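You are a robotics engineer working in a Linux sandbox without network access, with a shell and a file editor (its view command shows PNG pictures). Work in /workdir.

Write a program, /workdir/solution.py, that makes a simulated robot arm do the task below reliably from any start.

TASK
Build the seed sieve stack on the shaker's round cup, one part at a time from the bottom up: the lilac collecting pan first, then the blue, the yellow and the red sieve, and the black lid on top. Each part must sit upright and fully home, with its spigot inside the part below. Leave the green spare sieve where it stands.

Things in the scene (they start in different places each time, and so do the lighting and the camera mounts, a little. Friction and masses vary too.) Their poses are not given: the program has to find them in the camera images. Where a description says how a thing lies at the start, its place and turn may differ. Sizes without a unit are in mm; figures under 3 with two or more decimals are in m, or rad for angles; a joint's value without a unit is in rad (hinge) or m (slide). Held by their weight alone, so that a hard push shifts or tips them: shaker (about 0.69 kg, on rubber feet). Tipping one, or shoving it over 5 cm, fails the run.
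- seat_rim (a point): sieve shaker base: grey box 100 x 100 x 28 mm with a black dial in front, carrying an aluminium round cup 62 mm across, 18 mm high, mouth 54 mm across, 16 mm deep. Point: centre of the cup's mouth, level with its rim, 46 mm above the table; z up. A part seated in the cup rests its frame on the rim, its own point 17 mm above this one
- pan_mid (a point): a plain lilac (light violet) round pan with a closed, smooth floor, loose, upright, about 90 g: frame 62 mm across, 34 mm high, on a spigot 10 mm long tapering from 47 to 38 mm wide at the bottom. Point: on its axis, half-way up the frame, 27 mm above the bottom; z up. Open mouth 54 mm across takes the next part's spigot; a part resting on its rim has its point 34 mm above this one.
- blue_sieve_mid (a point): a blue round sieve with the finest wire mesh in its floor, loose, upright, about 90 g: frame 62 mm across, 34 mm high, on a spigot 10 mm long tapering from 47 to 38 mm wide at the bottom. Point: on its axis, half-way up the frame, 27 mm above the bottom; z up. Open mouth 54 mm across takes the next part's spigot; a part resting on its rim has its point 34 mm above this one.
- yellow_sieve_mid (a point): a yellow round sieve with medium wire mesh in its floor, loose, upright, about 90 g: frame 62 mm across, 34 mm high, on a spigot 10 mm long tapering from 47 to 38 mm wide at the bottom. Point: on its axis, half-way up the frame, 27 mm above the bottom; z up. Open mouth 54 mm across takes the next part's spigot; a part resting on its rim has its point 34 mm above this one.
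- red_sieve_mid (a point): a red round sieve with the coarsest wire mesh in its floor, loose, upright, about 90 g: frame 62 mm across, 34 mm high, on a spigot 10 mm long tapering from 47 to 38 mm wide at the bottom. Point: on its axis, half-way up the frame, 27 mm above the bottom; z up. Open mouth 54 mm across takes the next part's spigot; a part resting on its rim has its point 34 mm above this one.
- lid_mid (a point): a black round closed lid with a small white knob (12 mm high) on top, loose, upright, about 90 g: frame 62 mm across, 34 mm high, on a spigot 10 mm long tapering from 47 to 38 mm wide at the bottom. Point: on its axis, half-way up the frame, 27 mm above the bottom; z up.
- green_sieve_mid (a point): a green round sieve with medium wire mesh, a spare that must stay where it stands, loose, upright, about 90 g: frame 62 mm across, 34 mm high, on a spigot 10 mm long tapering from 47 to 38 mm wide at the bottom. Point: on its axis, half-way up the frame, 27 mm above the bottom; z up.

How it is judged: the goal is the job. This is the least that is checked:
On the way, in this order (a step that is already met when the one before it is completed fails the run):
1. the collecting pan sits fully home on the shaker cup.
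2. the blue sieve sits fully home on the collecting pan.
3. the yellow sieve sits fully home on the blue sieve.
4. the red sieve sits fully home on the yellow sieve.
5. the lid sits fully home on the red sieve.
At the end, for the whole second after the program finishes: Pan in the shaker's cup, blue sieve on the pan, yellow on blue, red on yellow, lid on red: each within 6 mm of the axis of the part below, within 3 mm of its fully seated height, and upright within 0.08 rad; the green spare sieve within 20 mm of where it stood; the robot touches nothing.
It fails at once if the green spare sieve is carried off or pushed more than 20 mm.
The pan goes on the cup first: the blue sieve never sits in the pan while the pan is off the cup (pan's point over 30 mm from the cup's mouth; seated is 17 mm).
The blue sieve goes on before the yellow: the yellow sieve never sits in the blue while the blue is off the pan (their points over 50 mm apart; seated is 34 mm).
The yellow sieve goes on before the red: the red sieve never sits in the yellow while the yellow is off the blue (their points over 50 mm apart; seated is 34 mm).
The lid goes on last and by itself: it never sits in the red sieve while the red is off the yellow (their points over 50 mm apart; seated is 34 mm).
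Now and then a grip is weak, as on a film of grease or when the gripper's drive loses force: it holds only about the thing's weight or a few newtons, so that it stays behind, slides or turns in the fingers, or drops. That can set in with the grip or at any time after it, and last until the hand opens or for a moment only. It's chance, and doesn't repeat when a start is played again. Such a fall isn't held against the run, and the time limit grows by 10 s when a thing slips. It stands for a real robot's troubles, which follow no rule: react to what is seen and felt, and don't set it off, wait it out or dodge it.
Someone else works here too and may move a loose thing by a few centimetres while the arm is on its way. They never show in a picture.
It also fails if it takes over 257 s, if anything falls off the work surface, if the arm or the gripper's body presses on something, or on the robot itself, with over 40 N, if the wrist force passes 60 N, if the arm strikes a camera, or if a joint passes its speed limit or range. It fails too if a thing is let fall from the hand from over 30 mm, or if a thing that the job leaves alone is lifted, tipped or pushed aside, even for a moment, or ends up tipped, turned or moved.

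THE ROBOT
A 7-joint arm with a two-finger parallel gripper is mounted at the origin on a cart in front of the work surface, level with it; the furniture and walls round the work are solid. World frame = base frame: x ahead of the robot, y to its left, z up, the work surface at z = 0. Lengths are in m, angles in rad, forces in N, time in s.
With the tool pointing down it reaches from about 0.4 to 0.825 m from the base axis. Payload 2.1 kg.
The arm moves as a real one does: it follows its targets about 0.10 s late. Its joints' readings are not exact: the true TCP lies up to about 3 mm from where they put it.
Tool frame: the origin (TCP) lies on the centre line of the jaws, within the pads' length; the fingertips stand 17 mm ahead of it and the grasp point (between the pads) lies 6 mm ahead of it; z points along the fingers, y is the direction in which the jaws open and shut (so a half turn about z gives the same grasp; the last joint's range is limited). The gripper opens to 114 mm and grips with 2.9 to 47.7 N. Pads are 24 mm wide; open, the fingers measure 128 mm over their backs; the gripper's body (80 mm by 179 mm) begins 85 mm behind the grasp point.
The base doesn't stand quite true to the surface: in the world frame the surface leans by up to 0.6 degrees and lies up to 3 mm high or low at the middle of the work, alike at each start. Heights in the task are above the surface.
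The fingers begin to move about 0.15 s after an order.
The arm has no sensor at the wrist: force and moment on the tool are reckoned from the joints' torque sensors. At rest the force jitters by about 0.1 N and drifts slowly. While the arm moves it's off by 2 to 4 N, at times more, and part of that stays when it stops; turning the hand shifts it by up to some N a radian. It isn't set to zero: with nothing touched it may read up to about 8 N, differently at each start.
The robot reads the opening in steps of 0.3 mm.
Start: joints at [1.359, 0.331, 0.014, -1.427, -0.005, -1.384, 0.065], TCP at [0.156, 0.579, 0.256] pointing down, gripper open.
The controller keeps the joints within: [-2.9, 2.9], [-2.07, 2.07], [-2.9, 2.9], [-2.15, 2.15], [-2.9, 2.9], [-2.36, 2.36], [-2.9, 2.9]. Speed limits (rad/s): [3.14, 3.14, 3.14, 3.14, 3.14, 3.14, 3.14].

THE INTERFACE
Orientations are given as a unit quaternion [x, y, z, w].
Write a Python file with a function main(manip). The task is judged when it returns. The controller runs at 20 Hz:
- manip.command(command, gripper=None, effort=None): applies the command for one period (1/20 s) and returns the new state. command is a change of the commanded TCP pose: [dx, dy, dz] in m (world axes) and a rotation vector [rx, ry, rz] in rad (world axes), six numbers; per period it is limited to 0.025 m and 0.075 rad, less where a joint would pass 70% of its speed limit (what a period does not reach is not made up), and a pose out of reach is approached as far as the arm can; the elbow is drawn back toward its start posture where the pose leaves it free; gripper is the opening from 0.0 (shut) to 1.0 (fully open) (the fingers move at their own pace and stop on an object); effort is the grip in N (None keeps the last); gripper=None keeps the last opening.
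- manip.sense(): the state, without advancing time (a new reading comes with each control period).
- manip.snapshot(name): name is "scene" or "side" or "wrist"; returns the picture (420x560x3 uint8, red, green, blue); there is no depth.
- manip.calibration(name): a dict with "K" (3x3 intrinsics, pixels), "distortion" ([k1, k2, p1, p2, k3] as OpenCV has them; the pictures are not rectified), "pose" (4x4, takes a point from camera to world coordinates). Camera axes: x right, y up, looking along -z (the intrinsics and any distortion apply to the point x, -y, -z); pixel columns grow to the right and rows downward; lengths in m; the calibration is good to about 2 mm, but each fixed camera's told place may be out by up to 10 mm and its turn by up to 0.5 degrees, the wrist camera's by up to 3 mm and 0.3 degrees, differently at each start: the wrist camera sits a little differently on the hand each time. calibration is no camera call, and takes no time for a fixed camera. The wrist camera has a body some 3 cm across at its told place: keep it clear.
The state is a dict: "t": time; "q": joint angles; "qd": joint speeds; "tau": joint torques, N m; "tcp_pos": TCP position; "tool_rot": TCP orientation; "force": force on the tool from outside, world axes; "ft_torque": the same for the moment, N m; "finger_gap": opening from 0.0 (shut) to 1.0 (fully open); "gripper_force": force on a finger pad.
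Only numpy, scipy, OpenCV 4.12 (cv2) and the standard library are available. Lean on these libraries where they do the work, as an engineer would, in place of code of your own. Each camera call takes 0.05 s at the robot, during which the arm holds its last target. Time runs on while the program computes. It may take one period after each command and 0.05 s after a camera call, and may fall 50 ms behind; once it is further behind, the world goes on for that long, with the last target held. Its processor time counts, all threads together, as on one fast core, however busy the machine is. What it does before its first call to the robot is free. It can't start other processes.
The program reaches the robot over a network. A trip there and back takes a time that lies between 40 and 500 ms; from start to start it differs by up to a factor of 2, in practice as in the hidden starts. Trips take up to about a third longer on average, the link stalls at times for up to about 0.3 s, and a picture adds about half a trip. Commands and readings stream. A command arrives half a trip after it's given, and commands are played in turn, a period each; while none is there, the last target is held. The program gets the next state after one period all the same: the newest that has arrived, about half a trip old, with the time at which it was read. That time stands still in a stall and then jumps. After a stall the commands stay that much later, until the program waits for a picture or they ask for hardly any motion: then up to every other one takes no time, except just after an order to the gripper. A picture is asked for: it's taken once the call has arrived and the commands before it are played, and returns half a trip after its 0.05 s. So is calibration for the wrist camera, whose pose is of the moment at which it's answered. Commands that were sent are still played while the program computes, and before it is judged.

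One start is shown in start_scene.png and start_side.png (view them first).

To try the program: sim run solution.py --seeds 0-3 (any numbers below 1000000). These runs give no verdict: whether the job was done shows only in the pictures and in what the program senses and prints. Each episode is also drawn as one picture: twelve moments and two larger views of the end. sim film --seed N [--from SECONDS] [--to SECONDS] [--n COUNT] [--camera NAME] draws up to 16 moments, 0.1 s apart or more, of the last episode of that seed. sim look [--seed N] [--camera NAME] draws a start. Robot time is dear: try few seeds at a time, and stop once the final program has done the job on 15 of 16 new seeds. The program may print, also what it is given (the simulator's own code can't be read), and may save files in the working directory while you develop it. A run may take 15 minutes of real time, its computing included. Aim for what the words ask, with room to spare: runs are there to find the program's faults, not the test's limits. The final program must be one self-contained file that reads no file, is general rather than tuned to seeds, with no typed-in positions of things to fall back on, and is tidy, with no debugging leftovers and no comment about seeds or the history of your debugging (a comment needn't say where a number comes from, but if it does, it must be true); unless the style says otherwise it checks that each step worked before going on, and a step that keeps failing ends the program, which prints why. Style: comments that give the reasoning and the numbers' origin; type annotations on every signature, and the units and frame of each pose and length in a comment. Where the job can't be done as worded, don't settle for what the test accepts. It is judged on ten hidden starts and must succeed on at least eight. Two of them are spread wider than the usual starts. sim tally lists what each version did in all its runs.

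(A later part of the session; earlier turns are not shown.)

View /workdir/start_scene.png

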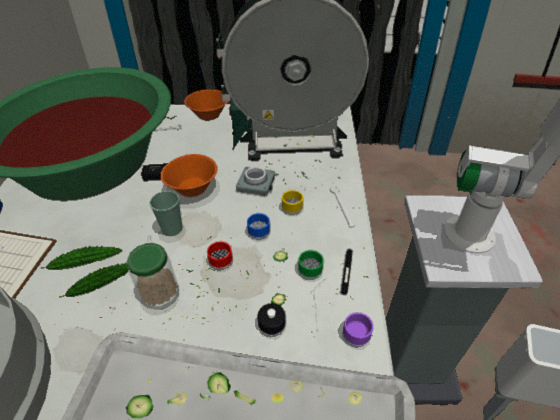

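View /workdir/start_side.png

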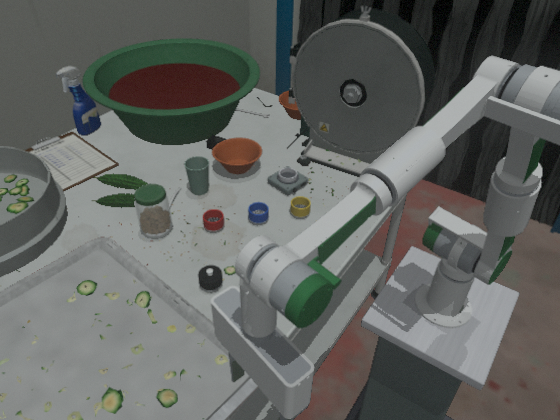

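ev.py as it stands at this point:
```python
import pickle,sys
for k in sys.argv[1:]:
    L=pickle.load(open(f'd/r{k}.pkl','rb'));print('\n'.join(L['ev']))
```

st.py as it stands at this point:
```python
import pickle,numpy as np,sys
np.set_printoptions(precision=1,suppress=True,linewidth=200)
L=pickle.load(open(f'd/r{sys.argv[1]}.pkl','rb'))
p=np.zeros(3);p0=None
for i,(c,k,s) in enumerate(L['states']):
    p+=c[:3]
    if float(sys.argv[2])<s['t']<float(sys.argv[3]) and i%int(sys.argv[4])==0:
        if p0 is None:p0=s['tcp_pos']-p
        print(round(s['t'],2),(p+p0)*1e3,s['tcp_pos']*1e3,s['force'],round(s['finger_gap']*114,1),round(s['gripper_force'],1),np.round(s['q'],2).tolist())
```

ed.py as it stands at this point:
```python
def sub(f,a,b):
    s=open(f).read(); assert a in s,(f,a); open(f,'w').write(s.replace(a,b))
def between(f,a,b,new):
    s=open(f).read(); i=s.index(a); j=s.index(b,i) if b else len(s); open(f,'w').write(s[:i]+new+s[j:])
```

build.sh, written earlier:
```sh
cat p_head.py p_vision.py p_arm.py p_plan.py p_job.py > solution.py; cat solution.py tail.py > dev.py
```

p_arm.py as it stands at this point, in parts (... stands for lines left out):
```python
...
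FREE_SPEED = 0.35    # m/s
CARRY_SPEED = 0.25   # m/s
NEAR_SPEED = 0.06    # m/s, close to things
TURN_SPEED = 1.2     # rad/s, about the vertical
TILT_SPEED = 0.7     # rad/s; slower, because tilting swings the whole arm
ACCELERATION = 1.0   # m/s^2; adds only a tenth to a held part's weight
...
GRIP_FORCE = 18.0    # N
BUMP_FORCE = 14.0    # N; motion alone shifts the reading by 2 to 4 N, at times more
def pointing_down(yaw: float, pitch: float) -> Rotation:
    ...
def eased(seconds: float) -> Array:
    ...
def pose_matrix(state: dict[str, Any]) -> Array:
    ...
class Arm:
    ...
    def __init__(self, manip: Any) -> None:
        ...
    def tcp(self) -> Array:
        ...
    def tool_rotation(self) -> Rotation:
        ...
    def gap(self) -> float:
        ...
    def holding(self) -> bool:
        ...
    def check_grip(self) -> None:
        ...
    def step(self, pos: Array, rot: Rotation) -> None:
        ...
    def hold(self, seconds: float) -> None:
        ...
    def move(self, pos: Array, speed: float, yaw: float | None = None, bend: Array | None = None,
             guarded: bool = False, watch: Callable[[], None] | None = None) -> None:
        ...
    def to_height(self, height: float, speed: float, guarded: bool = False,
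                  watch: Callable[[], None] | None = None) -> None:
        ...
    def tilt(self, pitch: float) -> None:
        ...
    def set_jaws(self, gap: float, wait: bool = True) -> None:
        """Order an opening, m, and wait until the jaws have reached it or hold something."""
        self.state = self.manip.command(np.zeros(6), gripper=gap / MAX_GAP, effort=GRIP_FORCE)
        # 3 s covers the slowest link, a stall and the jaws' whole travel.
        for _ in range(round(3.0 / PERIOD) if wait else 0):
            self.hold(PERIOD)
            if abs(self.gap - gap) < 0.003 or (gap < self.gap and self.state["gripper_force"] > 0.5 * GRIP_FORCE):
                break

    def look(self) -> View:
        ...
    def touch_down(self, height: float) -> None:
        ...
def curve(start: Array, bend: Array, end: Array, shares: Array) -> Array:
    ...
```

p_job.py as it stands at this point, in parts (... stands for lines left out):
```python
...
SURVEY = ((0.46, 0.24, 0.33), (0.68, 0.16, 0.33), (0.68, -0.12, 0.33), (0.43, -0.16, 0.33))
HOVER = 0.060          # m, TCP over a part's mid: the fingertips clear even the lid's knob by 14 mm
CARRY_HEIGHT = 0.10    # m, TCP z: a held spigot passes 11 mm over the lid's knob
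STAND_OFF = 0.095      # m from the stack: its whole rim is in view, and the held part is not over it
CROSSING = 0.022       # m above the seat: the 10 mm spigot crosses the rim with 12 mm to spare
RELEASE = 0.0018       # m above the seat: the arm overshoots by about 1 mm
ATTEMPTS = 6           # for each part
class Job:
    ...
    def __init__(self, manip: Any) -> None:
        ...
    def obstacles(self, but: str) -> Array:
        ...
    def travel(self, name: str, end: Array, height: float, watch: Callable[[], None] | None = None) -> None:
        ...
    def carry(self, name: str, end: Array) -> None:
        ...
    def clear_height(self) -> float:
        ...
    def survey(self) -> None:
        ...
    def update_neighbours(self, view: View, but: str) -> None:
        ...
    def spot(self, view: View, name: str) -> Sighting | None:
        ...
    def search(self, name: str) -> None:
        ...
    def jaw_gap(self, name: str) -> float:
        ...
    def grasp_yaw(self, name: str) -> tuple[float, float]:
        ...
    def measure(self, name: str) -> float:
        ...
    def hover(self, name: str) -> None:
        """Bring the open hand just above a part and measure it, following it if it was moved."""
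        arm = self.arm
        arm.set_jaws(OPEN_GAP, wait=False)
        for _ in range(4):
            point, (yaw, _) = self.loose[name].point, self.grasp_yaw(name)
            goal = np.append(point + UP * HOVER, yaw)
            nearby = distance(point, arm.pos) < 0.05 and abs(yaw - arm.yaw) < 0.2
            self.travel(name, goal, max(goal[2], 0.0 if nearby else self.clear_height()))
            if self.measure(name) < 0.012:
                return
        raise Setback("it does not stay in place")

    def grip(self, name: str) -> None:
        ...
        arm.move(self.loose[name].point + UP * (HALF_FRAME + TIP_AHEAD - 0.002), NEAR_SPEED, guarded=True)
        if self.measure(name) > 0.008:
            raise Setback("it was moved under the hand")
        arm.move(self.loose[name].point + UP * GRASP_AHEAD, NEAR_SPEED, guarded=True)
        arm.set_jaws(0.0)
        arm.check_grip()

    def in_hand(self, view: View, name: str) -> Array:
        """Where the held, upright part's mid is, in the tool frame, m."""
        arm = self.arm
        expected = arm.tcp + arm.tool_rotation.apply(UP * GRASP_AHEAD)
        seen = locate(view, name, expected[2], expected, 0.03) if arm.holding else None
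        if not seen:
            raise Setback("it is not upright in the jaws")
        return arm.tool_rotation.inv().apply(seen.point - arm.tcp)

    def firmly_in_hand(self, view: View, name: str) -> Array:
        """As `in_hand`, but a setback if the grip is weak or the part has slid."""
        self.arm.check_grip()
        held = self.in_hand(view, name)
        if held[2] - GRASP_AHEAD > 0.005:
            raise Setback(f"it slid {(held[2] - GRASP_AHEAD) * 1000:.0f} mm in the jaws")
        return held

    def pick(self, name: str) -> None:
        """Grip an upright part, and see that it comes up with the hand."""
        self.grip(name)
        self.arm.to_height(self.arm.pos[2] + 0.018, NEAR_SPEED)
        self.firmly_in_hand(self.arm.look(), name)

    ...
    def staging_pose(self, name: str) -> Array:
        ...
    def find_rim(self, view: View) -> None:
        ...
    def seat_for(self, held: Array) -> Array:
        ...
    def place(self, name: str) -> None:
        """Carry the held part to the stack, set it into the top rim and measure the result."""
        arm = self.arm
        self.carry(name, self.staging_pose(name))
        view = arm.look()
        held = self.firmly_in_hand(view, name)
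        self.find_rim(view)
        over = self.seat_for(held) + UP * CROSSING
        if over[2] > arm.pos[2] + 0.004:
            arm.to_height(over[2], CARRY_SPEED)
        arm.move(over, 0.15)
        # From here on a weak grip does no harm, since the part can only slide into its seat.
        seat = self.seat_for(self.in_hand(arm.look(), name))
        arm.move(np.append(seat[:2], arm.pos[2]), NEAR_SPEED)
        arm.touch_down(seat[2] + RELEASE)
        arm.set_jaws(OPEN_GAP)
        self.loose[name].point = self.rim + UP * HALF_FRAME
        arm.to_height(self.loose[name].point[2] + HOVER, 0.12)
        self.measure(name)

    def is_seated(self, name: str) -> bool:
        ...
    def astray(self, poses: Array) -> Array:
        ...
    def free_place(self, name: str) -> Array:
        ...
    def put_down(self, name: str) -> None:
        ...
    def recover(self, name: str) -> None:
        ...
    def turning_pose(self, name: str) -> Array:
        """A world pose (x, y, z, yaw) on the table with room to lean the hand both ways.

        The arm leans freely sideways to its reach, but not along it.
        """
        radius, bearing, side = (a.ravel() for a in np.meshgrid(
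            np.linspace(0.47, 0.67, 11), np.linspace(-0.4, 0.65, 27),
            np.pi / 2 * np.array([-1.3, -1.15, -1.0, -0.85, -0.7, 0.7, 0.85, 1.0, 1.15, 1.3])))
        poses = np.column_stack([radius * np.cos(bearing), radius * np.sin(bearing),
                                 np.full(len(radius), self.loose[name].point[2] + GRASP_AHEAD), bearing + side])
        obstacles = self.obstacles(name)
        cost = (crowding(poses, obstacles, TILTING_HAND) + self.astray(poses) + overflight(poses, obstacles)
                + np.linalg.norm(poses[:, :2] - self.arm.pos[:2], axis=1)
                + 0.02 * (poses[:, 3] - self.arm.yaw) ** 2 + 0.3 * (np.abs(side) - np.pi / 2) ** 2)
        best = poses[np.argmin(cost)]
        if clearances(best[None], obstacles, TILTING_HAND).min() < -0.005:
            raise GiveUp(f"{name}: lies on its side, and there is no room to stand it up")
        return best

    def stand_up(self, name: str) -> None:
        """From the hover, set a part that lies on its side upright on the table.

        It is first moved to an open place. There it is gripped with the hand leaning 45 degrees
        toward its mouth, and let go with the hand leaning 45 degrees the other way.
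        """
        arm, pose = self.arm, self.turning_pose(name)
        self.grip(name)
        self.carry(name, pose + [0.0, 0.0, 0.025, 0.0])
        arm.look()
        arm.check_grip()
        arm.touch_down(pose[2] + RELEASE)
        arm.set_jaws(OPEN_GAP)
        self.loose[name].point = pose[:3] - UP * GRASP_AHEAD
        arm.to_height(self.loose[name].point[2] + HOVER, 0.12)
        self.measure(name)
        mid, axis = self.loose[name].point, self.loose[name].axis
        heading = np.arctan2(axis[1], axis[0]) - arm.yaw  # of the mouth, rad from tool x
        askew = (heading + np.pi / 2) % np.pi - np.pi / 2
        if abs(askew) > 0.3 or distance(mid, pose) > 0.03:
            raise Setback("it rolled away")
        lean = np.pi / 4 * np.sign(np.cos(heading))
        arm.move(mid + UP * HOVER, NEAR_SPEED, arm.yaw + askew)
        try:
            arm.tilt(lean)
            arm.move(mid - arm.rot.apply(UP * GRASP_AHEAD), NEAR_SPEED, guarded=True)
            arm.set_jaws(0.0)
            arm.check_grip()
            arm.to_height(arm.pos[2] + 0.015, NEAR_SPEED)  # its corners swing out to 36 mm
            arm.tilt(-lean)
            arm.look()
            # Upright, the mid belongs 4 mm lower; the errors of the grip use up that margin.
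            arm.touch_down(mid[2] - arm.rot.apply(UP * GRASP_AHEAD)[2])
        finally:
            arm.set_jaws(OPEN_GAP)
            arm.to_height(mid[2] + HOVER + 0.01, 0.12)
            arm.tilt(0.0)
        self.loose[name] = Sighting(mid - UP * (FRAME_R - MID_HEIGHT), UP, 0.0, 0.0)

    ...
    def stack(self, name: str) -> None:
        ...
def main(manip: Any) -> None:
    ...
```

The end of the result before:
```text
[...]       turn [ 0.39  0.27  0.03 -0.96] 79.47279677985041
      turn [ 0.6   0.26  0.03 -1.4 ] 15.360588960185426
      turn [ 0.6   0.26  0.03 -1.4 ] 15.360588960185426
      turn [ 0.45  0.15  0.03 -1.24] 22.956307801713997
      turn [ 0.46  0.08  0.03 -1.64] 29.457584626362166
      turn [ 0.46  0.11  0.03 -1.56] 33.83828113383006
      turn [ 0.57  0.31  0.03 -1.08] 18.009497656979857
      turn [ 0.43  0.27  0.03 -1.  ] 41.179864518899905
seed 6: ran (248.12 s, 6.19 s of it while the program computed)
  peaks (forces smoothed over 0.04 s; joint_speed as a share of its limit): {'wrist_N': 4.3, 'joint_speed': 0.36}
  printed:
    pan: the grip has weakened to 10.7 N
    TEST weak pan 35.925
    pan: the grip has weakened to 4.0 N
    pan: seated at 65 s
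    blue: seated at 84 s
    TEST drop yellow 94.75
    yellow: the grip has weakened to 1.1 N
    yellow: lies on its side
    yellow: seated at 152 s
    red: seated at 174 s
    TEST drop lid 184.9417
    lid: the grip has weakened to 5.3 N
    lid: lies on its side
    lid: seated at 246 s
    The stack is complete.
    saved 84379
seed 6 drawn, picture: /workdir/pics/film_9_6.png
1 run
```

```bash
cd /workdir; python3 ev.py 84379 | cut -c1-170; python3 st.py 84379 17 24 2 | cut -c1-90; sim film --seed 6 --from 96 --to 134 --n 16 --camera side
```

View /workdir/pics/film_9_6.png

```text
10.7 v4 survey {'pan': array([441.8, 177.2,  27. ]), 'blue': array([472.2,  17.7,  27. ]), 'yellow': array([646.2, 162. ,  27. ]), 'red': array([608.3, 310.3,  27. ]), 'l
16.0 v5 measure pan [446.4 174.8  27. ] m0.99 v1.00 d5.2 yaw 0.98 ax [0. 0. 1.]
18.1 v6 measure pan [446.5 174.5  27.5] m0.99 v1.00 d0.3 yaw 0.98 ax [0. 0. 1.]
21.2 v7 in_hand pan [0.3 0.3 5.7]
22.6 v8 touch_down exp 33.7 cmd 33.9
25.8 v9 search pan Sighting(point=array([0.4, 0.2, 0. ]), axis=array([0., 0., 1.]), match=0.9876543209876543, visible=1.0)
28.2 v10 measure pan [447.6 174.3  26.7] m1.00 v1.00 d0.3 yaw 1.07 ax [0. 0. 1.]
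30.3 v11 measure pan [447.6 174.6  27.6] m1.00 v1.00 d0.4 yaw 1.07 ax [0. 0. 1.]
33.6 v12 in_hand pan [0.3 0.3 5.5]
41.2 v15 in_hand pan [0.2 0.4 5.5]
43.3 v16 touch_down exp 34.9 cmd 34.8
46.7 v17 search pan Sighting(point=array([ 0.5, -0.1,  0. ]), axis=array([0., 0., 1.]), match=1.0, visible=1.0)
49.1 v18 measure pan [503.  -91.   26.4] m0.99 v1.00 d0.1 yaw 0.22 ax [0. 0. 1.]
51.1 v19 measure pan [503.2 -91.   26.9] m0.99 v1.00 d0.2 yaw 0.22 ax [0. 0. 1.]
54.5 v20 in_hand pan [0.1 0.3 5.8]
57.2 v21 in_hand pan [0.1 0.4 6. ]
57.2 v21 find_rim [609.  -38.4  47.9] yaw 0.44
59.4 v22 in_hand pan [0.  0.4 6. ]
61.8 v23 touch_down exp 72.7 cmd 72.8
64.6 v24 measure pan [608.9 -38.6  63.9] m0.99 v1.00 d0.1 yaw 0.44 ax [0. 0. 1.]
64.6 v24 is_seated [-0.1 -0.1 -1. ]
67.6 v25 measure blue [469.7  17.4  27.4] m1.00 v1.00 d1.5 yaw 0.34 ax [0. 0. 1.]
69.7 v26 measure blue [469.7  17.3  27.7] m1.00 v1.00 d0.1 yaw 0.34 ax [0. 0. 1.]
73.1 v27 in_hand blue [0.1 0.3 5.9]
76.1 v28 in_hand blue [0.1 0.4 5.9]
76.1 v28 find_rim [610.1 -37.2  82. ] yaw -0.26
78.3 v29 in_hand blue [0.1 0.4 6. ]
80.6 v30 touch_down exp 106.8 cmd 106.6
83.5 v31 measure blue [609.7 -37.7  98.5] m0.95 v1.00 d0.6 yaw -0.26 ax [0. 0. 1.]
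83.5 v31 is_seated [-0.3 -0.5 -0.5]
86.9 v32 measure yellow [646.5 160.4  29. ] m1.00 v1.00 d1.7 yaw 0.15 ax [0. 0. 1.]
88.9 v33 measure yellow [646.6 160.3  29.5] m1.00 v1.00 d0.1 yaw 0.15 ax [0. 0. 1.]
92.3 v34 in_hand yellow [0.2 0.4 5.7]
98.0 v35 search yellow Sighting(point=array([0.7, 0.2, 0. ]), axis=array([0.9, 0.4, 0. ]), match=0.9907407407407407, visible=1.0)
101.9 v36 measure yellow [655.7 195.2  32.5] m0.97 v1.00 d3.6 yaw 0.49 ax [0.9 0.4 0. ]
105.3 v37 measure yellow [656.  195.   33.3] m0.95 v1.00 d0.4 yaw 0.49 ax [0.9 0.4 0. ]
113.2 v39 touch_down exp 40.3 cmd 40.2
116.1 v40 measure yellow [456.3 115.4  31. ] m0.99 v1.00 d0.9 yaw 1.58 ax [0. 1. 0.]
127.6 v42 touch_down exp 35.2 cmd 35.2
134.2 v43 measure yellow [456.1 120.4  27.4] m1.00 v1.00 d5.0 yaw 1.15 ax [0. 0. 1.]
136.3 v44 measure yellow [456.4 120.   28. ] m1.00 v1.00 d0.5 yaw 1.15 ax [0. 0. 1.]
139.8 v45 in_hand yellow [ 0.8  0.2 10.3]
144.2 v46 in_hand yellow [ 0.8  0.4 10.3]
144.2 v46 find_rim [610.6 -38.2 114.9] yaw -0.26
146.4 v47 in_hand yellow [ 0.8  0.4 10.4]
148.8 v48 touch_down exp 144.1 cmd 143.8
151.6 v49 measure yellow [609.9 -38.7 132.8] m1.00 v1.00 d0.8 yaw -0.26 ax [0. 0. 1.]
151.6 v49 is_seated [-0.7 -0.4  0.9]
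155.2 v50 measure red [604.5 306.9  28.6] m1.00 v1.00 d0.7 yaw -0.03 ax [0. 0. 1.]
157.2 v51 measure red [604.7 306.8  29.5] m1.00 v1.00 d0.2 yaw -0.03 ax [0. 0. 1.]
160.6 v52 in_hand red [-0.   0.5  8.5]
165.6 v53 in_hand red [0.  0.4 8.5]
165.6 v53 find_rim [611.1 -38.8 150.2] yaw -0.36
167.8 v54 in_hand red [0.  0.4 8.5]
170.2 v55 touch_down exp 177.5 cmd 177.4
173.1 v56 measure red [610.8 -39.4 166. ] m1.00 v1.00 d0.6 yaw -0.36 ax [0. 0. 1.]
173.1 v56 is_seated [-0.2 -0.5 -1.2]
177.2 v57 measure lid [440.7 269.8  26.5] m1.00 v1.00 d1.3 yaw -0.05 ax [0. 0. 1.]
179.2 v58 measure lid [440.7 269.3  26.9] m0.99 v1.00 d0.6 yaw -0.05 ax [0. 0. 1.]
182.5 v59 in_hand lid [-0.4  0.6  6.3]
188.4 v60 search lid Sighting(point=array([0.4, 0.2, 0. ]), axis=array([-1. ,  0.1,  0. ]), match=0.8712871287128713, visible=1.0)
192.1 v61 measure lid [388.6 168.3  33.7] m0.75 v1.00 d0.5 yaw -0.09 ax [-1.   0.1  0. ]
195.6 v62 measure lid [388.7 167.9  33. ] m0.76 v1.00 d0.4 yaw -0.09 ax [-1.   0.1  0. ]
204.1 v64 touch_down exp 41.5 cmd 41.6
207.0 v65 measure lid [430.9 187.4  30.7] m0.92 v1.00 d1.1 yaw -1.40 ax [-0.2  1.   0. ]
221.2 v69 touch_down exp 34.9 cmd 37.8
228.7 v70 measure lid [428.2 194.   25.6] m1.00 v1.00 d7.2 yaw -0.79 ax [0. 0. 1.]
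230.7 v71 measure lid [428.3 193.9  26.5] m0.99 v1.00 d0.2 yaw -0.79 ax [0. 0. 1.]
234.0 v72 in_hand lid [-0.3  0.6  6.1]
238.0 v73 in_hand lid [-0.4  0.5  6.4]
238.0 v73 find_rim [612.4 -39.3 184.1] yaw -0.66
240.3 v74 in_hand lid [-0.4  0.6  6.4]
242.7 v75 touch_down exp 209.2 cmd 209.1
245.5 v76 measure lid [612.4 -39.8 198.2] m0.98 v1.00 d0.5 yaw -0.66 ax [0. 0. 1.]
245.5 v76 is_seated [ 0.1 -0.5 -2.9]
17.01 [440.9 176.2  87.2] [440.9 176.2  87.2] [ 0.9  0.9 -0. ] 95.9 0.0 [0.36, 0.21, 0.11,
17.05 [441.4 176.   84.6] [441.  176.2  87.2] [1.  1.2 0. ] 95.9 0.0 [0.36, 0.21, 0.11, -1
17.19 [442.3 175.7  80.3] [441.1 176.3  87.3] [ 0.9  1.4 -0.1] 95.9 0.0 [0.36, 0.21, 0.11,
17.29 [443.3 175.4  75. ] [441.2 176.3  87.3] [ 0.4  1.7 -0.3] 95.9 0.0 [0.36, 0.21, 0.11,
17.4 [444.4 175.1  69.5] [441.2 176.3  87.4] [ 0.8  1.6 -0.1] 95.9 0.0 [0.36, 0.21, 0.11, 
17.51 [445.3 174.8  64.6] [441.2 176.3  87.4] [ 0.9  1.8 -0.2] 95.9 0.0 [0.36, 0.21, 0.11,
17.6 [446.  174.6  61. ] [441.3 176.3  87.2] [ 0.4  2.  -0.7] 95.9 0.0 [0.36, 0.22, 0.11, 
17.71 [446.3 174.5  59.7] [441.7 176.3  85.7] [ 0.4  2.2 -0.5] 95.9 0.0 [0.37, 0.22, 0.1, 
17.81 [446.3 174.5  59.7] [443.  176.5  82.6] [-0.   1.7  0.4] 95.9 0.0 [0.37, 0.23, 0.09,
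17.91 [446.3 174.5  59.7] [444.9 176.7  78.4] [0.7 2.7 2.1] 95.9 0.0 [0.38, 0.23, 0.09, -1
18.01 [446.3 174.5  59.7] [446.  176.4  73. ] [-1.2  1.9  0.5] 95.9 0.0 [0.38, 0.24, 0.08,
19.07 [446.3 174.5  59.3] [446.1 174.4  59.2] [0.3 2.5 1.7] 95.9 0.0 [0.41, 0.27, 0.05, -1
19.17 [446.3 174.5  56.2] [446.3 174.5  59.3] [0.9 2.8 1.5] 95.9 0.0 [0.41, 0.27, 0.05, -1
19.27 [446.4 174.5  51.3] [446.5 174.6  59.4] [1.1 2.8 1.4] 95.9 0.0 [0.41, 0.27, 0.05, -1
19.37 [446.6 174.5  45.5] [446.6 174.6  59.5] [1.1 2.8 1.6] 95.9 0.0 [0.41, 0.27, 0.05, -1
19.47 [446.7 174.5  40. ] [446.6 174.6  59.5] [1.1 2.6 1.7] 95.9 0.0 [0.41, 0.27, 0.05, -1
19.57 [446.8 174.5  35.9] [446.6 174.6  59.5] [1.2 2.6 1.8] 95.9 0.0 [0.41, 0.27, 0.05, -1
19.66 [446.8 174.5  34.2] [446.7 174.6  59. ] [1.8 2.4 1.8] 95.9 0.0 [0.41, 0.27, 0.04, -1
19.77 [446.8 174.5  34.2] [447.6 175.   56.9] [0.7 2.  3.6] 95.9 0.0 [0.42, 0.28, 0.04, -1
19.88 [446.8 174.5  34.2] [449.1 175.7  53.5] [0.5 2.5 2.4] 95.9 0.0 [0.42, 0.28, 0.04, -1
19.98 [446.8 174.5  34.2] [448.6 175.5  47.6] [0.2 2.4 2.3] 95.9 0.0 [0.42, 0.29, 0.03, -2
20.07 [446.8 174.5  34.2] [448.  175.1  41.5] [0.  4.2 0.6] 95.9 0.0 [0.43, 0.3, 0.03, -2.
20.15 [446.8 174.5  34.2] [447.6 174.9  37.8] [1.1 4.1 2.2] 95.9 0.0 [0.43, 0.31, 0.03, -2
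20.15 [446.8 174.5  34.2] [447.6 174.9  37.8] [1.1 4.1 2.2] 95.9 0.0 [0.43, 0.31, 0.03, -2
20.38 [446.8 174.5  34.2] [447.2 174.7  34.1] [-0.1  1.9  2.5] 95.6 0.0 [0.43, 0.31, 0.02,
20.48 [446.8 174.5  34.2] [446.9 174.6  34. ] [-0.2  2.2  2.6] 85.6 0.0 [0.44, 0.31, 0.01,
20.57 [446.8 174.5  34.2] [446.8 174.5  33.9] [-0.1  1.3  3. ] 72.4 0.0 [0.44, 0.31, 0.01,
20.66 [446.8 174.5  34.2] [446.7 174.5  33.9] [-1.   1.7  2.7] 61.5 10.7 [0.44, 0.31, 0.01
20.77 [446.8 174.5  34.2] [446.7 174.5  33.8] [0.4 1.7 3.8] 61.2 18.0 [0.44, 0.31, 0.01, -
20.88 [446.8 174.5  34.2] [446.5 174.4  33.8] [0.3 1.4 4.7] 61.2 18.0 [0.44, 0.32, 0.01, -
20.98 [446.8 174.5  34.2] [446.5 174.4  33.8] [0.  1.4 4.3] 61.2 18.0 [0.45, 0.32, 0.0, -2
21.07 [446.8 174.5  34.2] [446.5 174.4  33.8] [-0.2  1.2  4.1] 61.2 18.0 [0.45, 0.32, -0.0
21.18 [446.8 174.5  34.2] [446.5 174.4  33.8] [-0.1  1.1  3.9] 61.2 18.0 [0.45, 0.32, -0.0
22.25 [446.8 174.5  34.2] [447.5 174.9  33.9] [-0.5  1.8  1.6] 61.2 18.0 [0.47, 0.32, -0.0
22.35 [446.8 174.5  34.2] [448.  175.1  33.9] [-1.3  2.2  1. ] 61.2 18.0 [0.47, 0.32, -0.0
22.45 [446.8 174.5  34.2] [448.  175.1  33.9] [-1.4  1.9  0.7] 61.2 18.0 [0.47, 0.32, -0.0
22.55 [446.8 174.5  34.2] [448.  175.1  33.9] [-1.4  2.1  0.2] 61.2 18.0 [0.47, 0.32, -0.0
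23.48 [446.8 174.5  34.2] [447.2 174.7  34.1] [-0.8  1.1  0.7] 61.2 18.0 [0.47, 0.32, -0.0
23.59 [446.8 174.5  34.2] [447.2 174.7  34.1] [-1.   1.2  0.7] 61.2 18.0 [0.47, 0.32, -0.0
23.68 [446.8 174.5  34.2] [447.2 174.7  34.1] [-1.1  1.   0.8] 61.2 18.0 [0.47, 0.32, -0.0
23.78 [446.8 174.5  34.2] [447.2 174.7  34.1] [-0.9  1.1  0.7] 61.2 18.0 [0.47, 0.32, -0.0
23.88 [446.8 174.5  34.2] [447.2 174.7  34.1] [-1.   1.2  0.5] 61.2 18.0 [0.47, 0.32, -0.0
23.99 [446.8 174.5  34.2] [447.2 174.7  34.1] [-1.   1.2  0.6] 61.2 18.0 [0.47, 0.32, -0.0
picture: /workdir/pics/part_2_6.png
```

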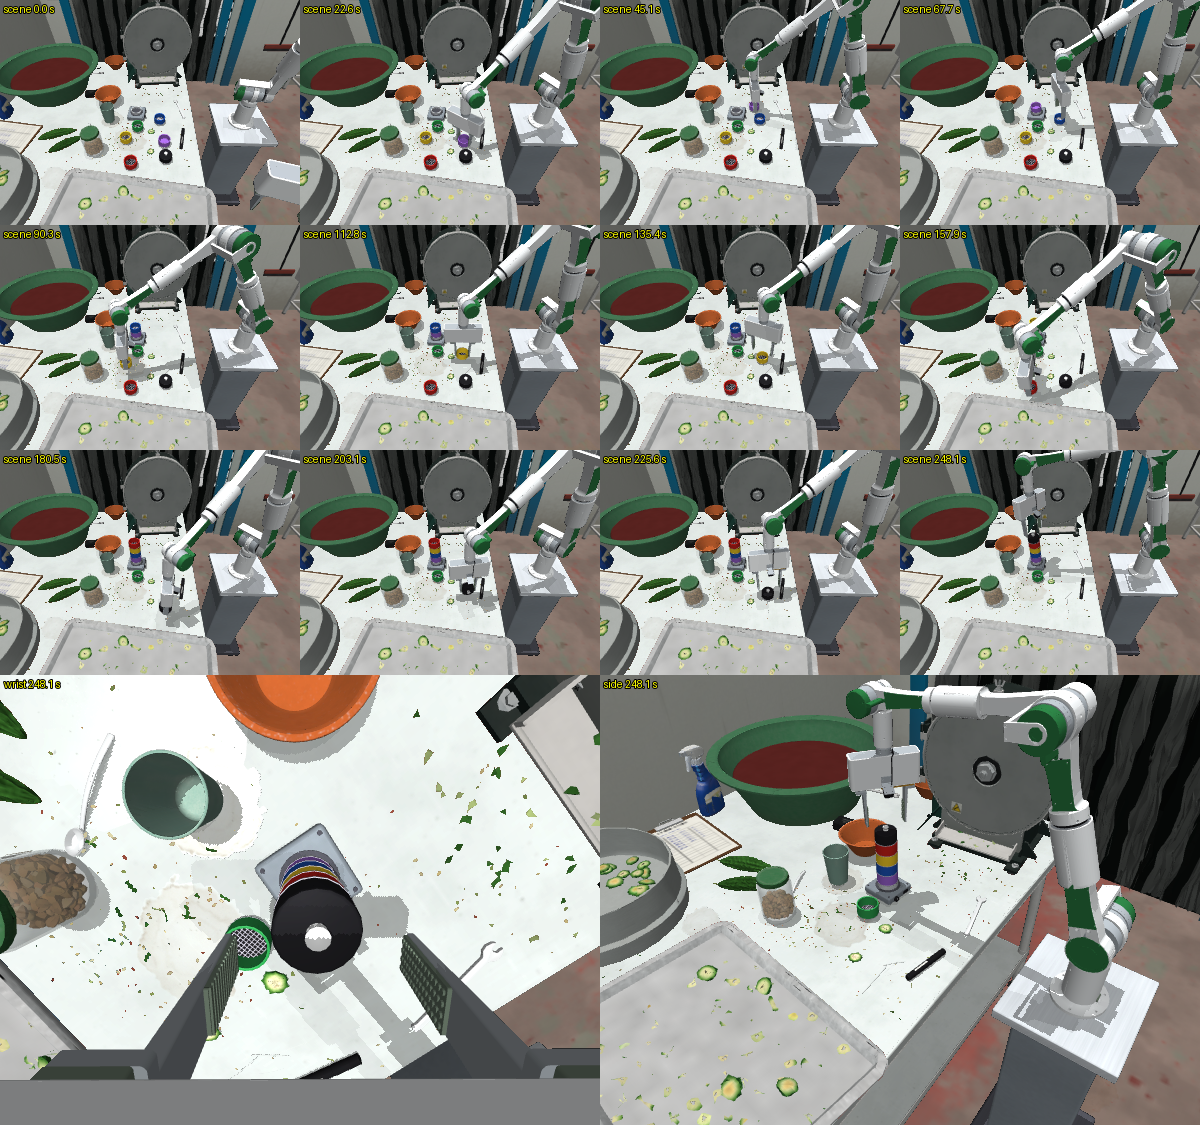

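```bash
cd /workdir; python3 st.py 84379 133 141 4 | cut -c1-130; echo; python3 st.py 84379 157 161.5 3 | cut -c1-130;  echo; python3 st.py 84379 207 227 10 | cut -c1-130
```

View /workdir/pics/part_2_6.png

```text
133.03 [457.2 118.8 145.3] [457.2 118.8 145.3] [-2.9  4.4 -3. ] 95.9 0.0 [0.33, 0.16, -0.0, -1.91, 0.0, -1.08, -1.22]
133.22 [457.2 118.1 144.3] [457.  119.4 157.1] [-2.6  2.9 -0.7] 95.9 0.0 [0.34, 0.14, -0.01, -1.89, 0.0, -1.1, -1.22]
133.42 [457.2 118.1 124.7] [456.2 119.2 157.7] [-2.1  3.2 -0.8] 95.9 0.0 [0.35, 0.14, -0.02, -1.89, 0.0, -1.1, -1.11]
133.63 [457.2 118.1  95.4] [456.1 116.9 158.7] [-1.   2.9 -0.1] 95.9 0.0 [0.37, 0.14, -0.04, -1.89, 0.01, -1.1, -0.91]
133.82 [457.2 118.1  75.8] [456.  115.9 158.7] [-0.5  4.2  0.1] 95.9 0.0 [0.38, 0.14, -0.05, -1.89, 0.01, -1.1, -0.83]
134.03 [457.2 118.1  74.8] [458.7 116.4 141.5] [-1.   3.5  1.1] 95.9 0.0 [0.38, 0.17, -0.06, -1.91, 0.01, -1.06, -0.83]
134.23 [457.2 118.1  74.8] [457.9 115.9 111.7] [-0.9  3.1  1.9] 95.9 0.0 [0.38, 0.2, -0.06, -1.94, 0.01, -0.99, -0.83]
135.38 [457.1 118.6  71.9] [456.5 115.2  87. ] [-0.7  1.5  1.1] 95.9 0.0 [0.38, 0.23, -0.06, -1.97, 0.02, -0.94, -0.84]
135.57 [457.  120.4  62.4] [456.5 115.2  87. ] [-0.8  1.4  1.4] 95.9 0.0 [0.38, 0.23, -0.06, -1.97, 0.02, -0.94, -0.84]
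135.77 [456.9 122.3  52. ] [456.5 115.1  87. ] [-0.8  1.4  1.3] 95.9 0.0 [0.38, 0.23, -0.06, -1.97, 0.02, -0.94, -0.84]
135.97 [456.8 123.2  47.2] [456.4 115.5  84.4] [-1.   1.7  1.7] 95.9 0.0 [0.38, 0.24, -0.06, -1.97, 0.02, -0.93, -0.84]
136.18 [456.8 123.2  47.2] [456.3 117.1  75.6] [-0.1  2.7  1.3] 95.9 0.0 [0.39, 0.25, -0.06, -1.98, 0.02, -0.91, -0.84]
137.31 [456.9 123.2  46.8] [455.9 120.2  59.2] [-1.7  1.3  0.4] 95.9 0.0 [0.39, 0.27, -0.07, -1.99, 0.02, -0.87, -0.83]
137.52 [457.  123.1  38.8] [455.9 120.2  59.2] [-1.6  1.4  0.5] 95.9 0.0 [0.39, 0.27, -0.07, -1.99, 0.02, -0.87, -0.83]
137.72 [457.2 122.9  27.6] [455.9 120.2  59.2] [-1.7  1.4  0.4] 95.9 0.0 [0.39, 0.27, -0.07, -1.99, 0.02, -0.87, -0.83]
137.91 [457.3 122.9  21.9] [456.2 120.2  58.9] [-1.   1.7  0.9] 95.9 0.0 [0.39, 0.28, -0.07, -1.99, 0.02, -0.87, -0.83]
138.12 [457.3 122.9  21.9] [456.9 120.4  52.4] [0.9 3.4 1.9] 95.9 0.0 [0.39, 0.29, -0.07, -2.0, 0.02, -0.86, -0.83]
138.31 [457.3 122.9  21.9] [456.4 120.4  41.4] [0.5 1.4 1.3] 95.9 0.0 [0.39, 0.3, -0.07, -2.01, 0.03, -0.83, -0.84]
138.52 [457.3 122.9  21.9] [456.3 120.4  34.3] [-0.8  1.7  0.8] 95.9 0.0 [0.39, 0.31, -0.07, -2.01, 0.03, -0.82, -0.84]
138.72 [457.3 122.9  21.9] [456.5 119.9  34.1] [-1.6  2.9  1.1] 85.6 0.0 [0.39, 0.32, -0.07, -2.01, 0.03, -0.82, -0.84]
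138.92 [457.3 122.9  21.9] [456.4 119.5  34.1] [-1.   2.7  0.9] 61.5 18.0 [0.39, 0.32, -0.07, -2.01, 0.03, -0.82, -0.84]
139.11 [457.3 122.9  28.2] [456.4 119.5  34.1] [-1.   2.8  2.1] 61.5 18.0 [0.39, 0.32, -0.07, -2.01, 0.03, -0.82, -0.84]
139.32 [457.3 122.9  38. ] [456.4 119.5  34.1] [-0.9  2.7  2.9] 61.5 18.0 [0.4, 0.32, -0.07, -2.01, 0.03, -0.82, -0.84]
139.52 [457.3 122.9  39.9] [456.4 119.5  34. ] [-0.8  2.5  3.7] 61.5 18.0 [0.4, 0.32, -0.07, -2.01, 0.03, -0.82, -0.84]
139.7 [457.3 122.9  39.9] [452.9 118.8  35.4] [ 1.1  2.7 -1.9] 61.5 18.0 [0.4, 0.31, -0.07, -2.01, 0.03, -0.83, -0.84]
140.82 [457.3 122.9  48.6] [456.5 120.   52.1] [-0.6  1.7 -1.9] 60.6 18.0 [0.4, 0.29, -0.08, -2.0, 0.03, -0.86, -0.84]

157.03 [604.6 307.3  80.9] [604.6 307.3  80.9] [-0.4 -2.3  3.5] 95.9 0.0 [0.47, 0.59, 0.09, -1.44, -0.06, -1.11, 0.59]
157.19 [604.6 307.3  80.9] [604.3 307.   71.4] [ 2.2 -3.5  0.1] 95.9 0.0 [0.47, 0.6, 0.09, -1.44, -0.05, -1.09, 0.59]
158.22 [604.6 307.3  79.3] [604.1 306.7  60.4] [ 2.5 -2.3  0.6] 95.9 0.0 [0.47, 0.62, 0.07, -1.45, -0.05, -1.08, 0.59]
158.38 [604.7 307.3  72.6] [604.1 306.7  60.4] [ 2.5 -2.6  0.4] 95.9 0.0 [0.47, 0.62, 0.07, -1.45, -0.05, -1.08, 0.59]
158.52 [604.9 307.3  64.1] [604.1 306.7  60.4] [ 2.6 -2.5  0.5] 95.9 0.0 [0.47, 0.62, 0.07, -1.45, -0.05, -1.08, 0.59]
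158.68 [605.  307.3  57.4] [604.1 306.7  60.4] [ 2.7 -2.4  0.6] 95.9 0.0 [0.47, 0.62, 0.07, -1.45, -0.05, -1.08, 0.59]
158.82 [605.  307.3  55.8] [604.7 306.9  59. ] [ 2.8 -2.6  1.6] 95.9 0.0 [0.48, 0.62, 0.07, -1.45, -0.05, -1.07, 0.59]
158.97 [605.  307.3  55.8] [606.  307.6  53.8] [ 2.3 -2.6  1.7] 95.9 0.0 [0.48, 0.63, 0.07, -1.45, -0.05, -1.06, 0.59]
159.12 [605.  307.3  55.8] [605.4 307.2  44.7] [ 3.4 -3.1 -1.4] 95.9 0.0 [0.48, 0.64, 0.07, -1.46, -0.05, -1.05, 0.59]
159.24 [605.  307.3  55.8] [605.  307.   38.8] [ 2.  -2.1  2. ] 95.9 0.0 [0.48, 0.64, 0.07, -1.46, -0.05, -1.04, 0.59]
159.41 [605.  307.3  55.8] [604.9 306.9  35.7] [ 2.8 -0.9  1.8] 95.9 0.0 [0.48, 0.64, 0.07, -1.47, -0.05, -1.03, 0.59]
159.57 [605.  307.3  55.8] [604.9 306.9  35.8] [ 2.8 -0.5  2.1] 85.6 0.0 [0.48, 0.64, 0.06, -1.47, -0.04, -1.03, 0.58]
159.72 [605.  307.3  55.8] [604.8 306.8  35.7] [ 2.8 -0.5  2.3] 65.8 0.0 [0.48, 0.65, 0.06, -1.47, -0.04, -1.03, 0.58]
159.87 [605.  307.3  57.7] [604.7 306.8  35.6] [ 3.1 -0.5  2.5] 60.6 18.0 [0.48, 0.65, 0.06, -1.47, -0.04, -1.03, 0.58]
160.01 [605.  307.3  64.8] [604.7 306.8  35.6] [ 3.5 -0.2  2.8] 60.6 18.0 [0.48, 0.65, 0.06, -1.47, -0.04, -1.03, 0.58]
160.18 [605.  307.3  71.9] [604.7 306.8  35.6] [ 3.9 -0.   3.7] 60.6 18.0 [0.49, 0.65, 0.06, -1.47, -0.04, -1.03, 0.58]
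160.32 [605.  307.3  73.8] [604.7 306.8  35.6] [ 3.8 -0.   4.1] 60.6 18.0 [0.49, 0.65, 0.06, -1.47, -0.04, -1.03, 0.58]
160.47 [605.  307.3  73.8] [603.7 306.3  35.7] [ 3.7 -1.4  0.7] 60.6 18.0 [0.49, 0.65, 0.06, -1.47, -0.04, -1.03, 0.58]
160.6 [605.  307.3  73.8] [602.3 305.7  37.8] [ 3.9 -1.9 -1.6] 60.6 8.0 [0.49, 0.64, 0.06, -1.46, -0.04, -1.04, 0.58]

208.32 [431.7 186.4  93.9] [431.7 186.4  93.9] [-1.2 -5.7 -1.2] 95.9 0.0 [0.64, 0.24, -0.17, -1.95, 0.05, -0.96, 1.84]
208.8 [431.7 186.4  93.9] [432.8 187.9  93.6] [-3.7 -7.5 -1.8] 95.9 0.0 [0.64, 0.24, -0.17, -1.95, 0.05, -0.95, 1.83]
209.32 [431.7 186.4  93.9] [428.9 186.4  89.6] [-1.8 -5.9  0.7] 95.9 0.0 [0.72, 0.27, -0.17, -1.94, -0.08, -0.98, 1.99]
209.82 [431.7 186.4  93.9] [429.  187.2  89.3] [-1.6 -5.6  3.4] 95.9 0.0 [0.89, 0.38, -0.18, -1.89, -0.34, -1.13, 2.29]
210.31 [431.6 187.1  85.2] [429.1 188.5  89.3] [-2.6 -5.4  4.4] 95.9 0.0 [1.01, 0.52, -0.19, -1.83, -0.49, -1.3, 2.45]
210.82 [431.2 189.2  57.2] [431.3 187.4  87.2] [-1.1 -6.3  5.6] 95.9 0.0 [1.02, 0.56, -0.2, -1.82, -0.51, -1.33, 2.49]
211.32 [430.9 190.6  38.4] [431.3 188.7  61.4] [-2.3 -6.8  5.7] 95.9 0.0 [1.02, 0.61, -0.2, -1.82, -0.51, -1.29, 2.51]
211.82 [430.9 190.6  38.1] [430.2 191.2  37.4] [-1.3 -7.7  4.3] 95.9 0.0 [1.02, 0.64, -0.19, -1.83, -0.51, -1.25, 2.53]
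212.3 [430.9 190.6  38.1] [429.9 191.7  34.7] [-1.7 -7.   4.7] 68.1 0.0 [1.02, 0.65, -0.19, -1.83, -0.51, -1.24, 2.54]
212.81 [430.9 190.6  53.1] [429.8 191.6  34.7] [-1.4 -7.3  4.7] 62.0 18.0 [1.02, 0.65, -0.19, -1.83, -0.51, -1.24, 2.54]
213.31 [430.9 190.6  53.1] [429.3 190.2  46.7] [-1.9 -6.2  2.4] 62.0 18.0 [1.03, 0.63, -0.2, -1.83, -0.51, -1.27, 2.52]
213.8 [430.9 190.6  53.1] [430.6 192.2  50.7] [-0.4 -6.   1.5] 62.0 18.0 [1.01, 0.59, -0.2, -1.84, -0.48, -1.23, 2.49]
214.32 [430.9 190.6  53.1] [430.2 190.9  50.2] [-2.9 -8.   2.2] 62.0 18.0 [0.91, 0.47, -0.18, -1.9, -0.38, -1.09, 2.36]
214.82 [430.9 190.6  53.1] [429.9 190.3  50.5] [-2.  -6.6  0.6] 62.0 18.0 [0.73, 0.34, -0.14, -1.97, -0.16, -0.92, 2.08]
215.3 [430.9 190.6  53.1] [429.6 189.8  50.4] [-1.4 -8.8 -1.1] 62.0 18.0 [0.46, 0.28, -0.07, -2.01, 0.22, -0.84, 1.63]
215.81 [430.9 190.6  53.1] [431.2 186.5  51.6] [-4.5 -5.1 -4.6] 62.0 18.0 [0.17, 0.31, -0.01, -2.02, 0.6, -0.91, 1.15]
216.32 [430.9 190.6  53.1] [427.8 186.2  49.5] [-3.3 -5.3 -4.7] 62.0 18.0 [-0.01, 0.39, 0.03, -2.02, 0.8, -1.04, 0.87]
217.65 [430.9 190.6  46.5] [430.  191.6  49.9] [-4.2 -4.6 -3.6] 62.0 18.0 [-0.06, 0.44, 0.05, -2.01, 0.87, -1.09, 0.79]
218.16 [430.9 190.6  38.1] [430.7 191.2  47.2] [-2.8 -3.9 -3. ] 62.0 18.0 [-0.06, 0.44, 0.05, -2.01, 0.87, -1.09, 0.79]
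219.49 [430.9 190.6  39.6] [430.7 191.5  35.4] [-2.7 -3.8  1.8] 62.0 18.0 [-0.06, 0.46, 0.05, -2.01, 0.88, -1.07, 0.77]
220.85 [430.9 190.6  41. ] [428.3 191.3  35.5] [-2.3 -3.   0.3] 62.0 18.0 [-0.06, 0.46, 0.05, -2.01, 0.87, -1.07, 0.77]
222.19 [430.9 190.6  41.1] [430.7 191.1  38. ] [-4.4 -3.7 -4.3] 62.0 18.0 [-0.06, 0.46, 0.05, -2.01, 0.88, -1.07, 0.77]
222.69 [430.9 190.6  41.1] [430.2 191.1  37.9] [-4.1 -3.9 -3.7] 62.0 18.0 [-0.06, 0.46, 0.05, -2.01, 0.88, -1.07, 0.77]
223.2 [430.9 190.6  47. ] [430.2 191.4  38.4] [-3.6 -2.8 -3.9] 95.9 0.0 [-0.06, 0.46, 0.05, -2.01, 0.88, -1.07, 0.77]
223.7 [430.9 190.6  98.2] [430.1 191.5  39. ] [-3.4 -3.5 -3.7] 95.9 0.0 [-0.06, 0.46, 0.05, -2.01, 0.88, -1.07, 0.77]
224.19 [430.9 190.6 104. ] [429.8 191.5  83.2] [-3.2 -5.8 -4.8] 95.9 0.0 [-0.05, 0.38, 0.04, -2.0, 0.85, -1.14, 0.85]
224.7 [430.9 190.6 104. ] [431.2 188.4 100.6] [-2.6 -3.2 -4. ] 95.9 0.0 [-0.03, 0.33, 0.03, -1.99, 0.81, -1.15, 0.93]
225.19 [430.9 190.6 104. ] [431.  191.8 101.9] [-3.3 -5.4 -2.3] 95.9 0.0 [0.14, 0.23, 0.02, -1.99, 0.57, -1.01, 1.23]
225.68 [430.9 190.6 108.3] [427.3 194.9 100.9] [-3.5 -6.8  1.4] 95.9 0.0 [0.38, 0.19, 0.02, -1.98, 0.2, -0.95, 1.67]
226.18 [430.9 190.6 196.1] [429.  193.8 102.1] [-2.9 -6.1 -0.5] 95.9 0.0 [0.5, 0.2, 0.0, -1.97, 0.01, -0.97, 1.89]
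226.68 [431.1 190.  228.4] [430.5 190.3 164.3] [-2.6 -6.4 -1.4] 95.9 0.0 [0.5, 0.14, -0.01, -1.89, 0.0, -1.12, 1.88]
```

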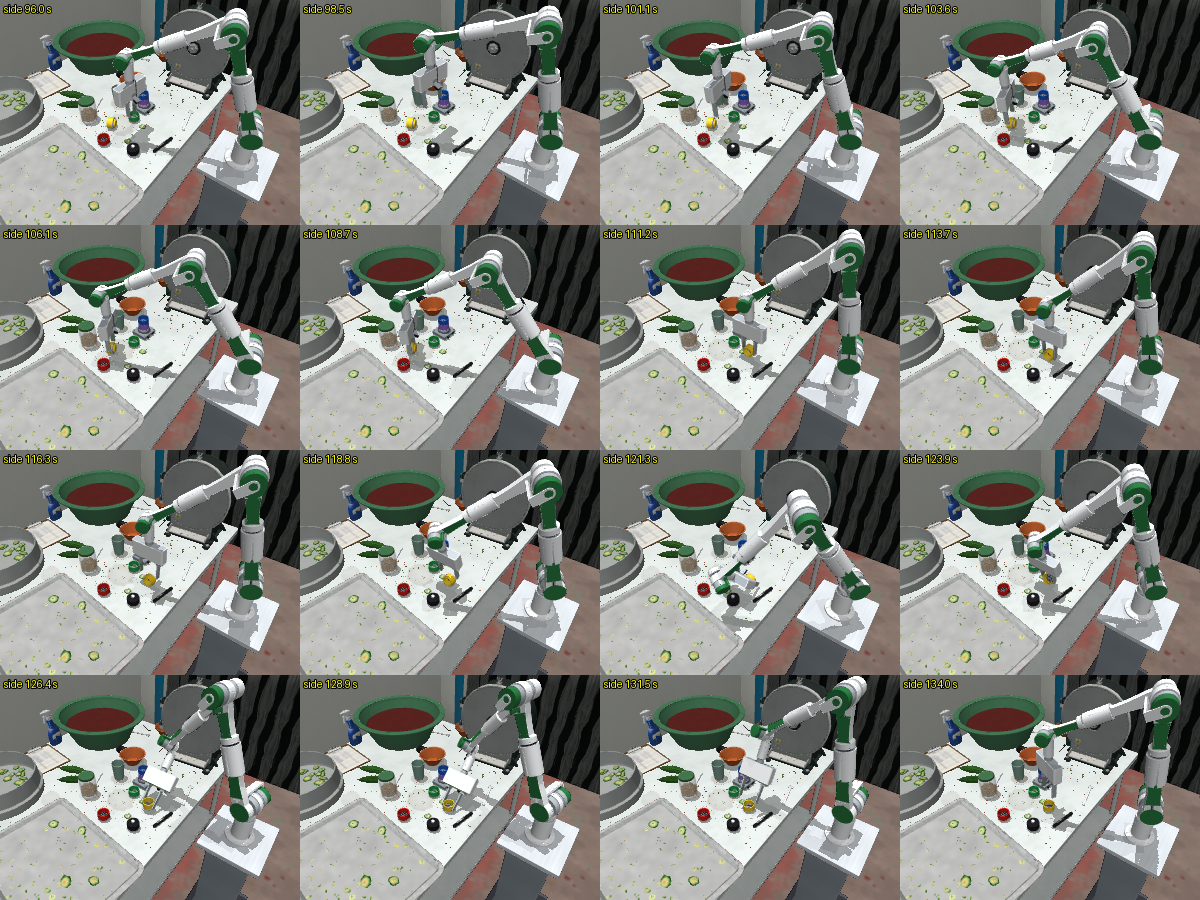

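```bash
cd /workdir; python3 - <<'E'
from ed import *
between('p_arm.py','        # 3 s covers','    def look','''        pressing = 0  # periods; the force takes two or three to build up
        # 3 s covers the slowest link, a stall and the jaws' whole travel.
        for _ in range(round(3.0 / PERIOD) if wait else 0):
            self.hold(PERIOD)
            force = self.state["gripper_force"] if gap < HELD_GAP else 0.0
            pressing += force > 1.0
            if abs(self.gap - gap) < 0.003 or force > 0.9 * GRIP_FORCE or pressing > 10:
                break

''')
sub('p_arm.py','the force takes two or three to build up','the force takes a few to build up, and the link may stall')
sub('p_job.py','max(goal[2], 0.0 if nearby else self.clear_height())','max(goal[2], arm.pos[2] if nearby else self.clear_height())')
sub('p_job.py','[-1.3, -1.15, -1.0, -0.85, -0.7, 0.7, 0.85, 1.0, 1.15, 1.3]','[-1.15, -1.0, -0.85, -0.7, 0.7, 0.85, 1.0, 1.15]')
sub('p_job.py','''            # Upright, the mid belongs 4 mm lower; the errors of the grip use up that margin.
            arm.touch_down(mid[2] - arm.rot''','''            # Upright, the mid belongs 4 mm lower; the errors of the grip use up that margin.
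            arm.touch_down(mid[2] + RELEASE - arm.rot''')
sub('p_job.py','''name: str) -> Array:
        """As `in_hand`, but a setback if the grip is weak or the part has slid."""''','''name: str, slack: float) -> Array:
        """As `in_hand`, but a setback if the grip is weak or the part has slid over `slack` m."""''')
sub('p_job.py','GRASP_AHEAD > 0.005:','GRASP_AHEAD > slack:')
sub('p_job.py','self.firmly_in_hand(self.arm.look(), name)','self.firmly_in_hand(self.arm.look(), name, 0.005)')
sub('p_job.py','self.firmly_in_hand(view, name)','self.firmly_in_hand(view, name, 0.009)  # two thirds of the 28 mm gripped remain')
E
sh build.sh; sim run dev.py --seeds 10-15
```

```text
seed 10: ran (111.25 s, 2.45 s of it while the program computed)
  peaks (forces smoothed over 0.04 s; joint_speed as a share of its limit): {'wrist_N': 2.94, 'joint_speed': 0.29}
  printed:
    pan: seated at 32 s
    blue: seated at 50 s
    yellow: seated at 70 s
    red: seated at 91 s
    lid: seated at 110 s
    The stack is complete.
    saved 52653
seed 11: ran (121.54 s, 2.11 s of it while the program computed)
  peaks (forces smoothed over 0.04 s; joint_speed as a share of its limit): {'wrist_N': 2.51, 'joint_speed': 0.31}
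  printed:
    pan: seated at 34 s
    blue: seated at 52 s
    yellow: seated at 73 s
    red: seated at 95 s
    lid: seated at 120 s
    The stack is complete.
    saved 52327
seed 12: ran (119.52 s, 2.02 s of it while the program computed)
  peaks (forces smoothed over 0.04 s; joint_speed as a share of its limit): {'wrist_N': 2.29, 'joint_speed': 0.27}
  printed:
    pan: seated at 35 s
    blue: seated at 54 s
    yellow: seated at 76 s
    red: seated at 97 s
    lid: seated at 118 s
    The stack is complete.
    saved 81342
seed 13: ran (121.42 s, 2.66 s of it while the program computed)
  peaks (forces smoothed over 0.04 s; joint_speed as a share of its limit): {'wrist_N': 2.89, 'joint_speed': 0.25}; upsets: ['pan was moved 32 mm at 15.0 s']
  printed:
    pan: seated at 36 s
    blue: seated at 56 s
    yellow: seated at 78 s
    red: seated at 99 s
    lid: seated at 120 s
    The stack is complete.
    saved 68397
seed 14: ran (111.89 s, 2.36 s of it while the program computed)
  peaks (forces smoothed over 0.04 s; joint_speed as a share of its limit): {'wrist_N': 2.03, 'joint_speed': 0.47}
  printed:
    pan: seated at 32 s
    blue: seated at 49 s
    yellow: seated at 69 s
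    red: seated at 89 s
    lid: seated at 110 s
    The stack is complete.
    saved 70332
seed 15: ran (141.37 s, 2.47 s of it while the program computed)
  peaks (forces smoothed over 0.04 s; joint_speed as a share of its limit): {'wrist_N': 3.07, 'joint_speed': 0.27}
  printed:
    pan: seated at 34 s
    blue: seated at 56 s
    yellow: seated at 77 s
    red: the grip has weakened to 9.9 N
    red: seated at 119 s
    lid: seated at 140 s
    The stack is complete.
    saved 45992
seed 10 drawn, picture: /workdir/pics/film_15_10.png
seed 11 drawn, picture: /workdir/pics/film_15_11.png
seed 12 drawn, picture: /workdir/pics/film_15_12.png
seed 13 drawn, picture: /workdir/pics/film_15_13.png
seed 14 drawn, picture: /workdir/pics/film_15_14.png
seed 15 drawn, picture: /workdir/pics/film_15_15.png
6 run
```

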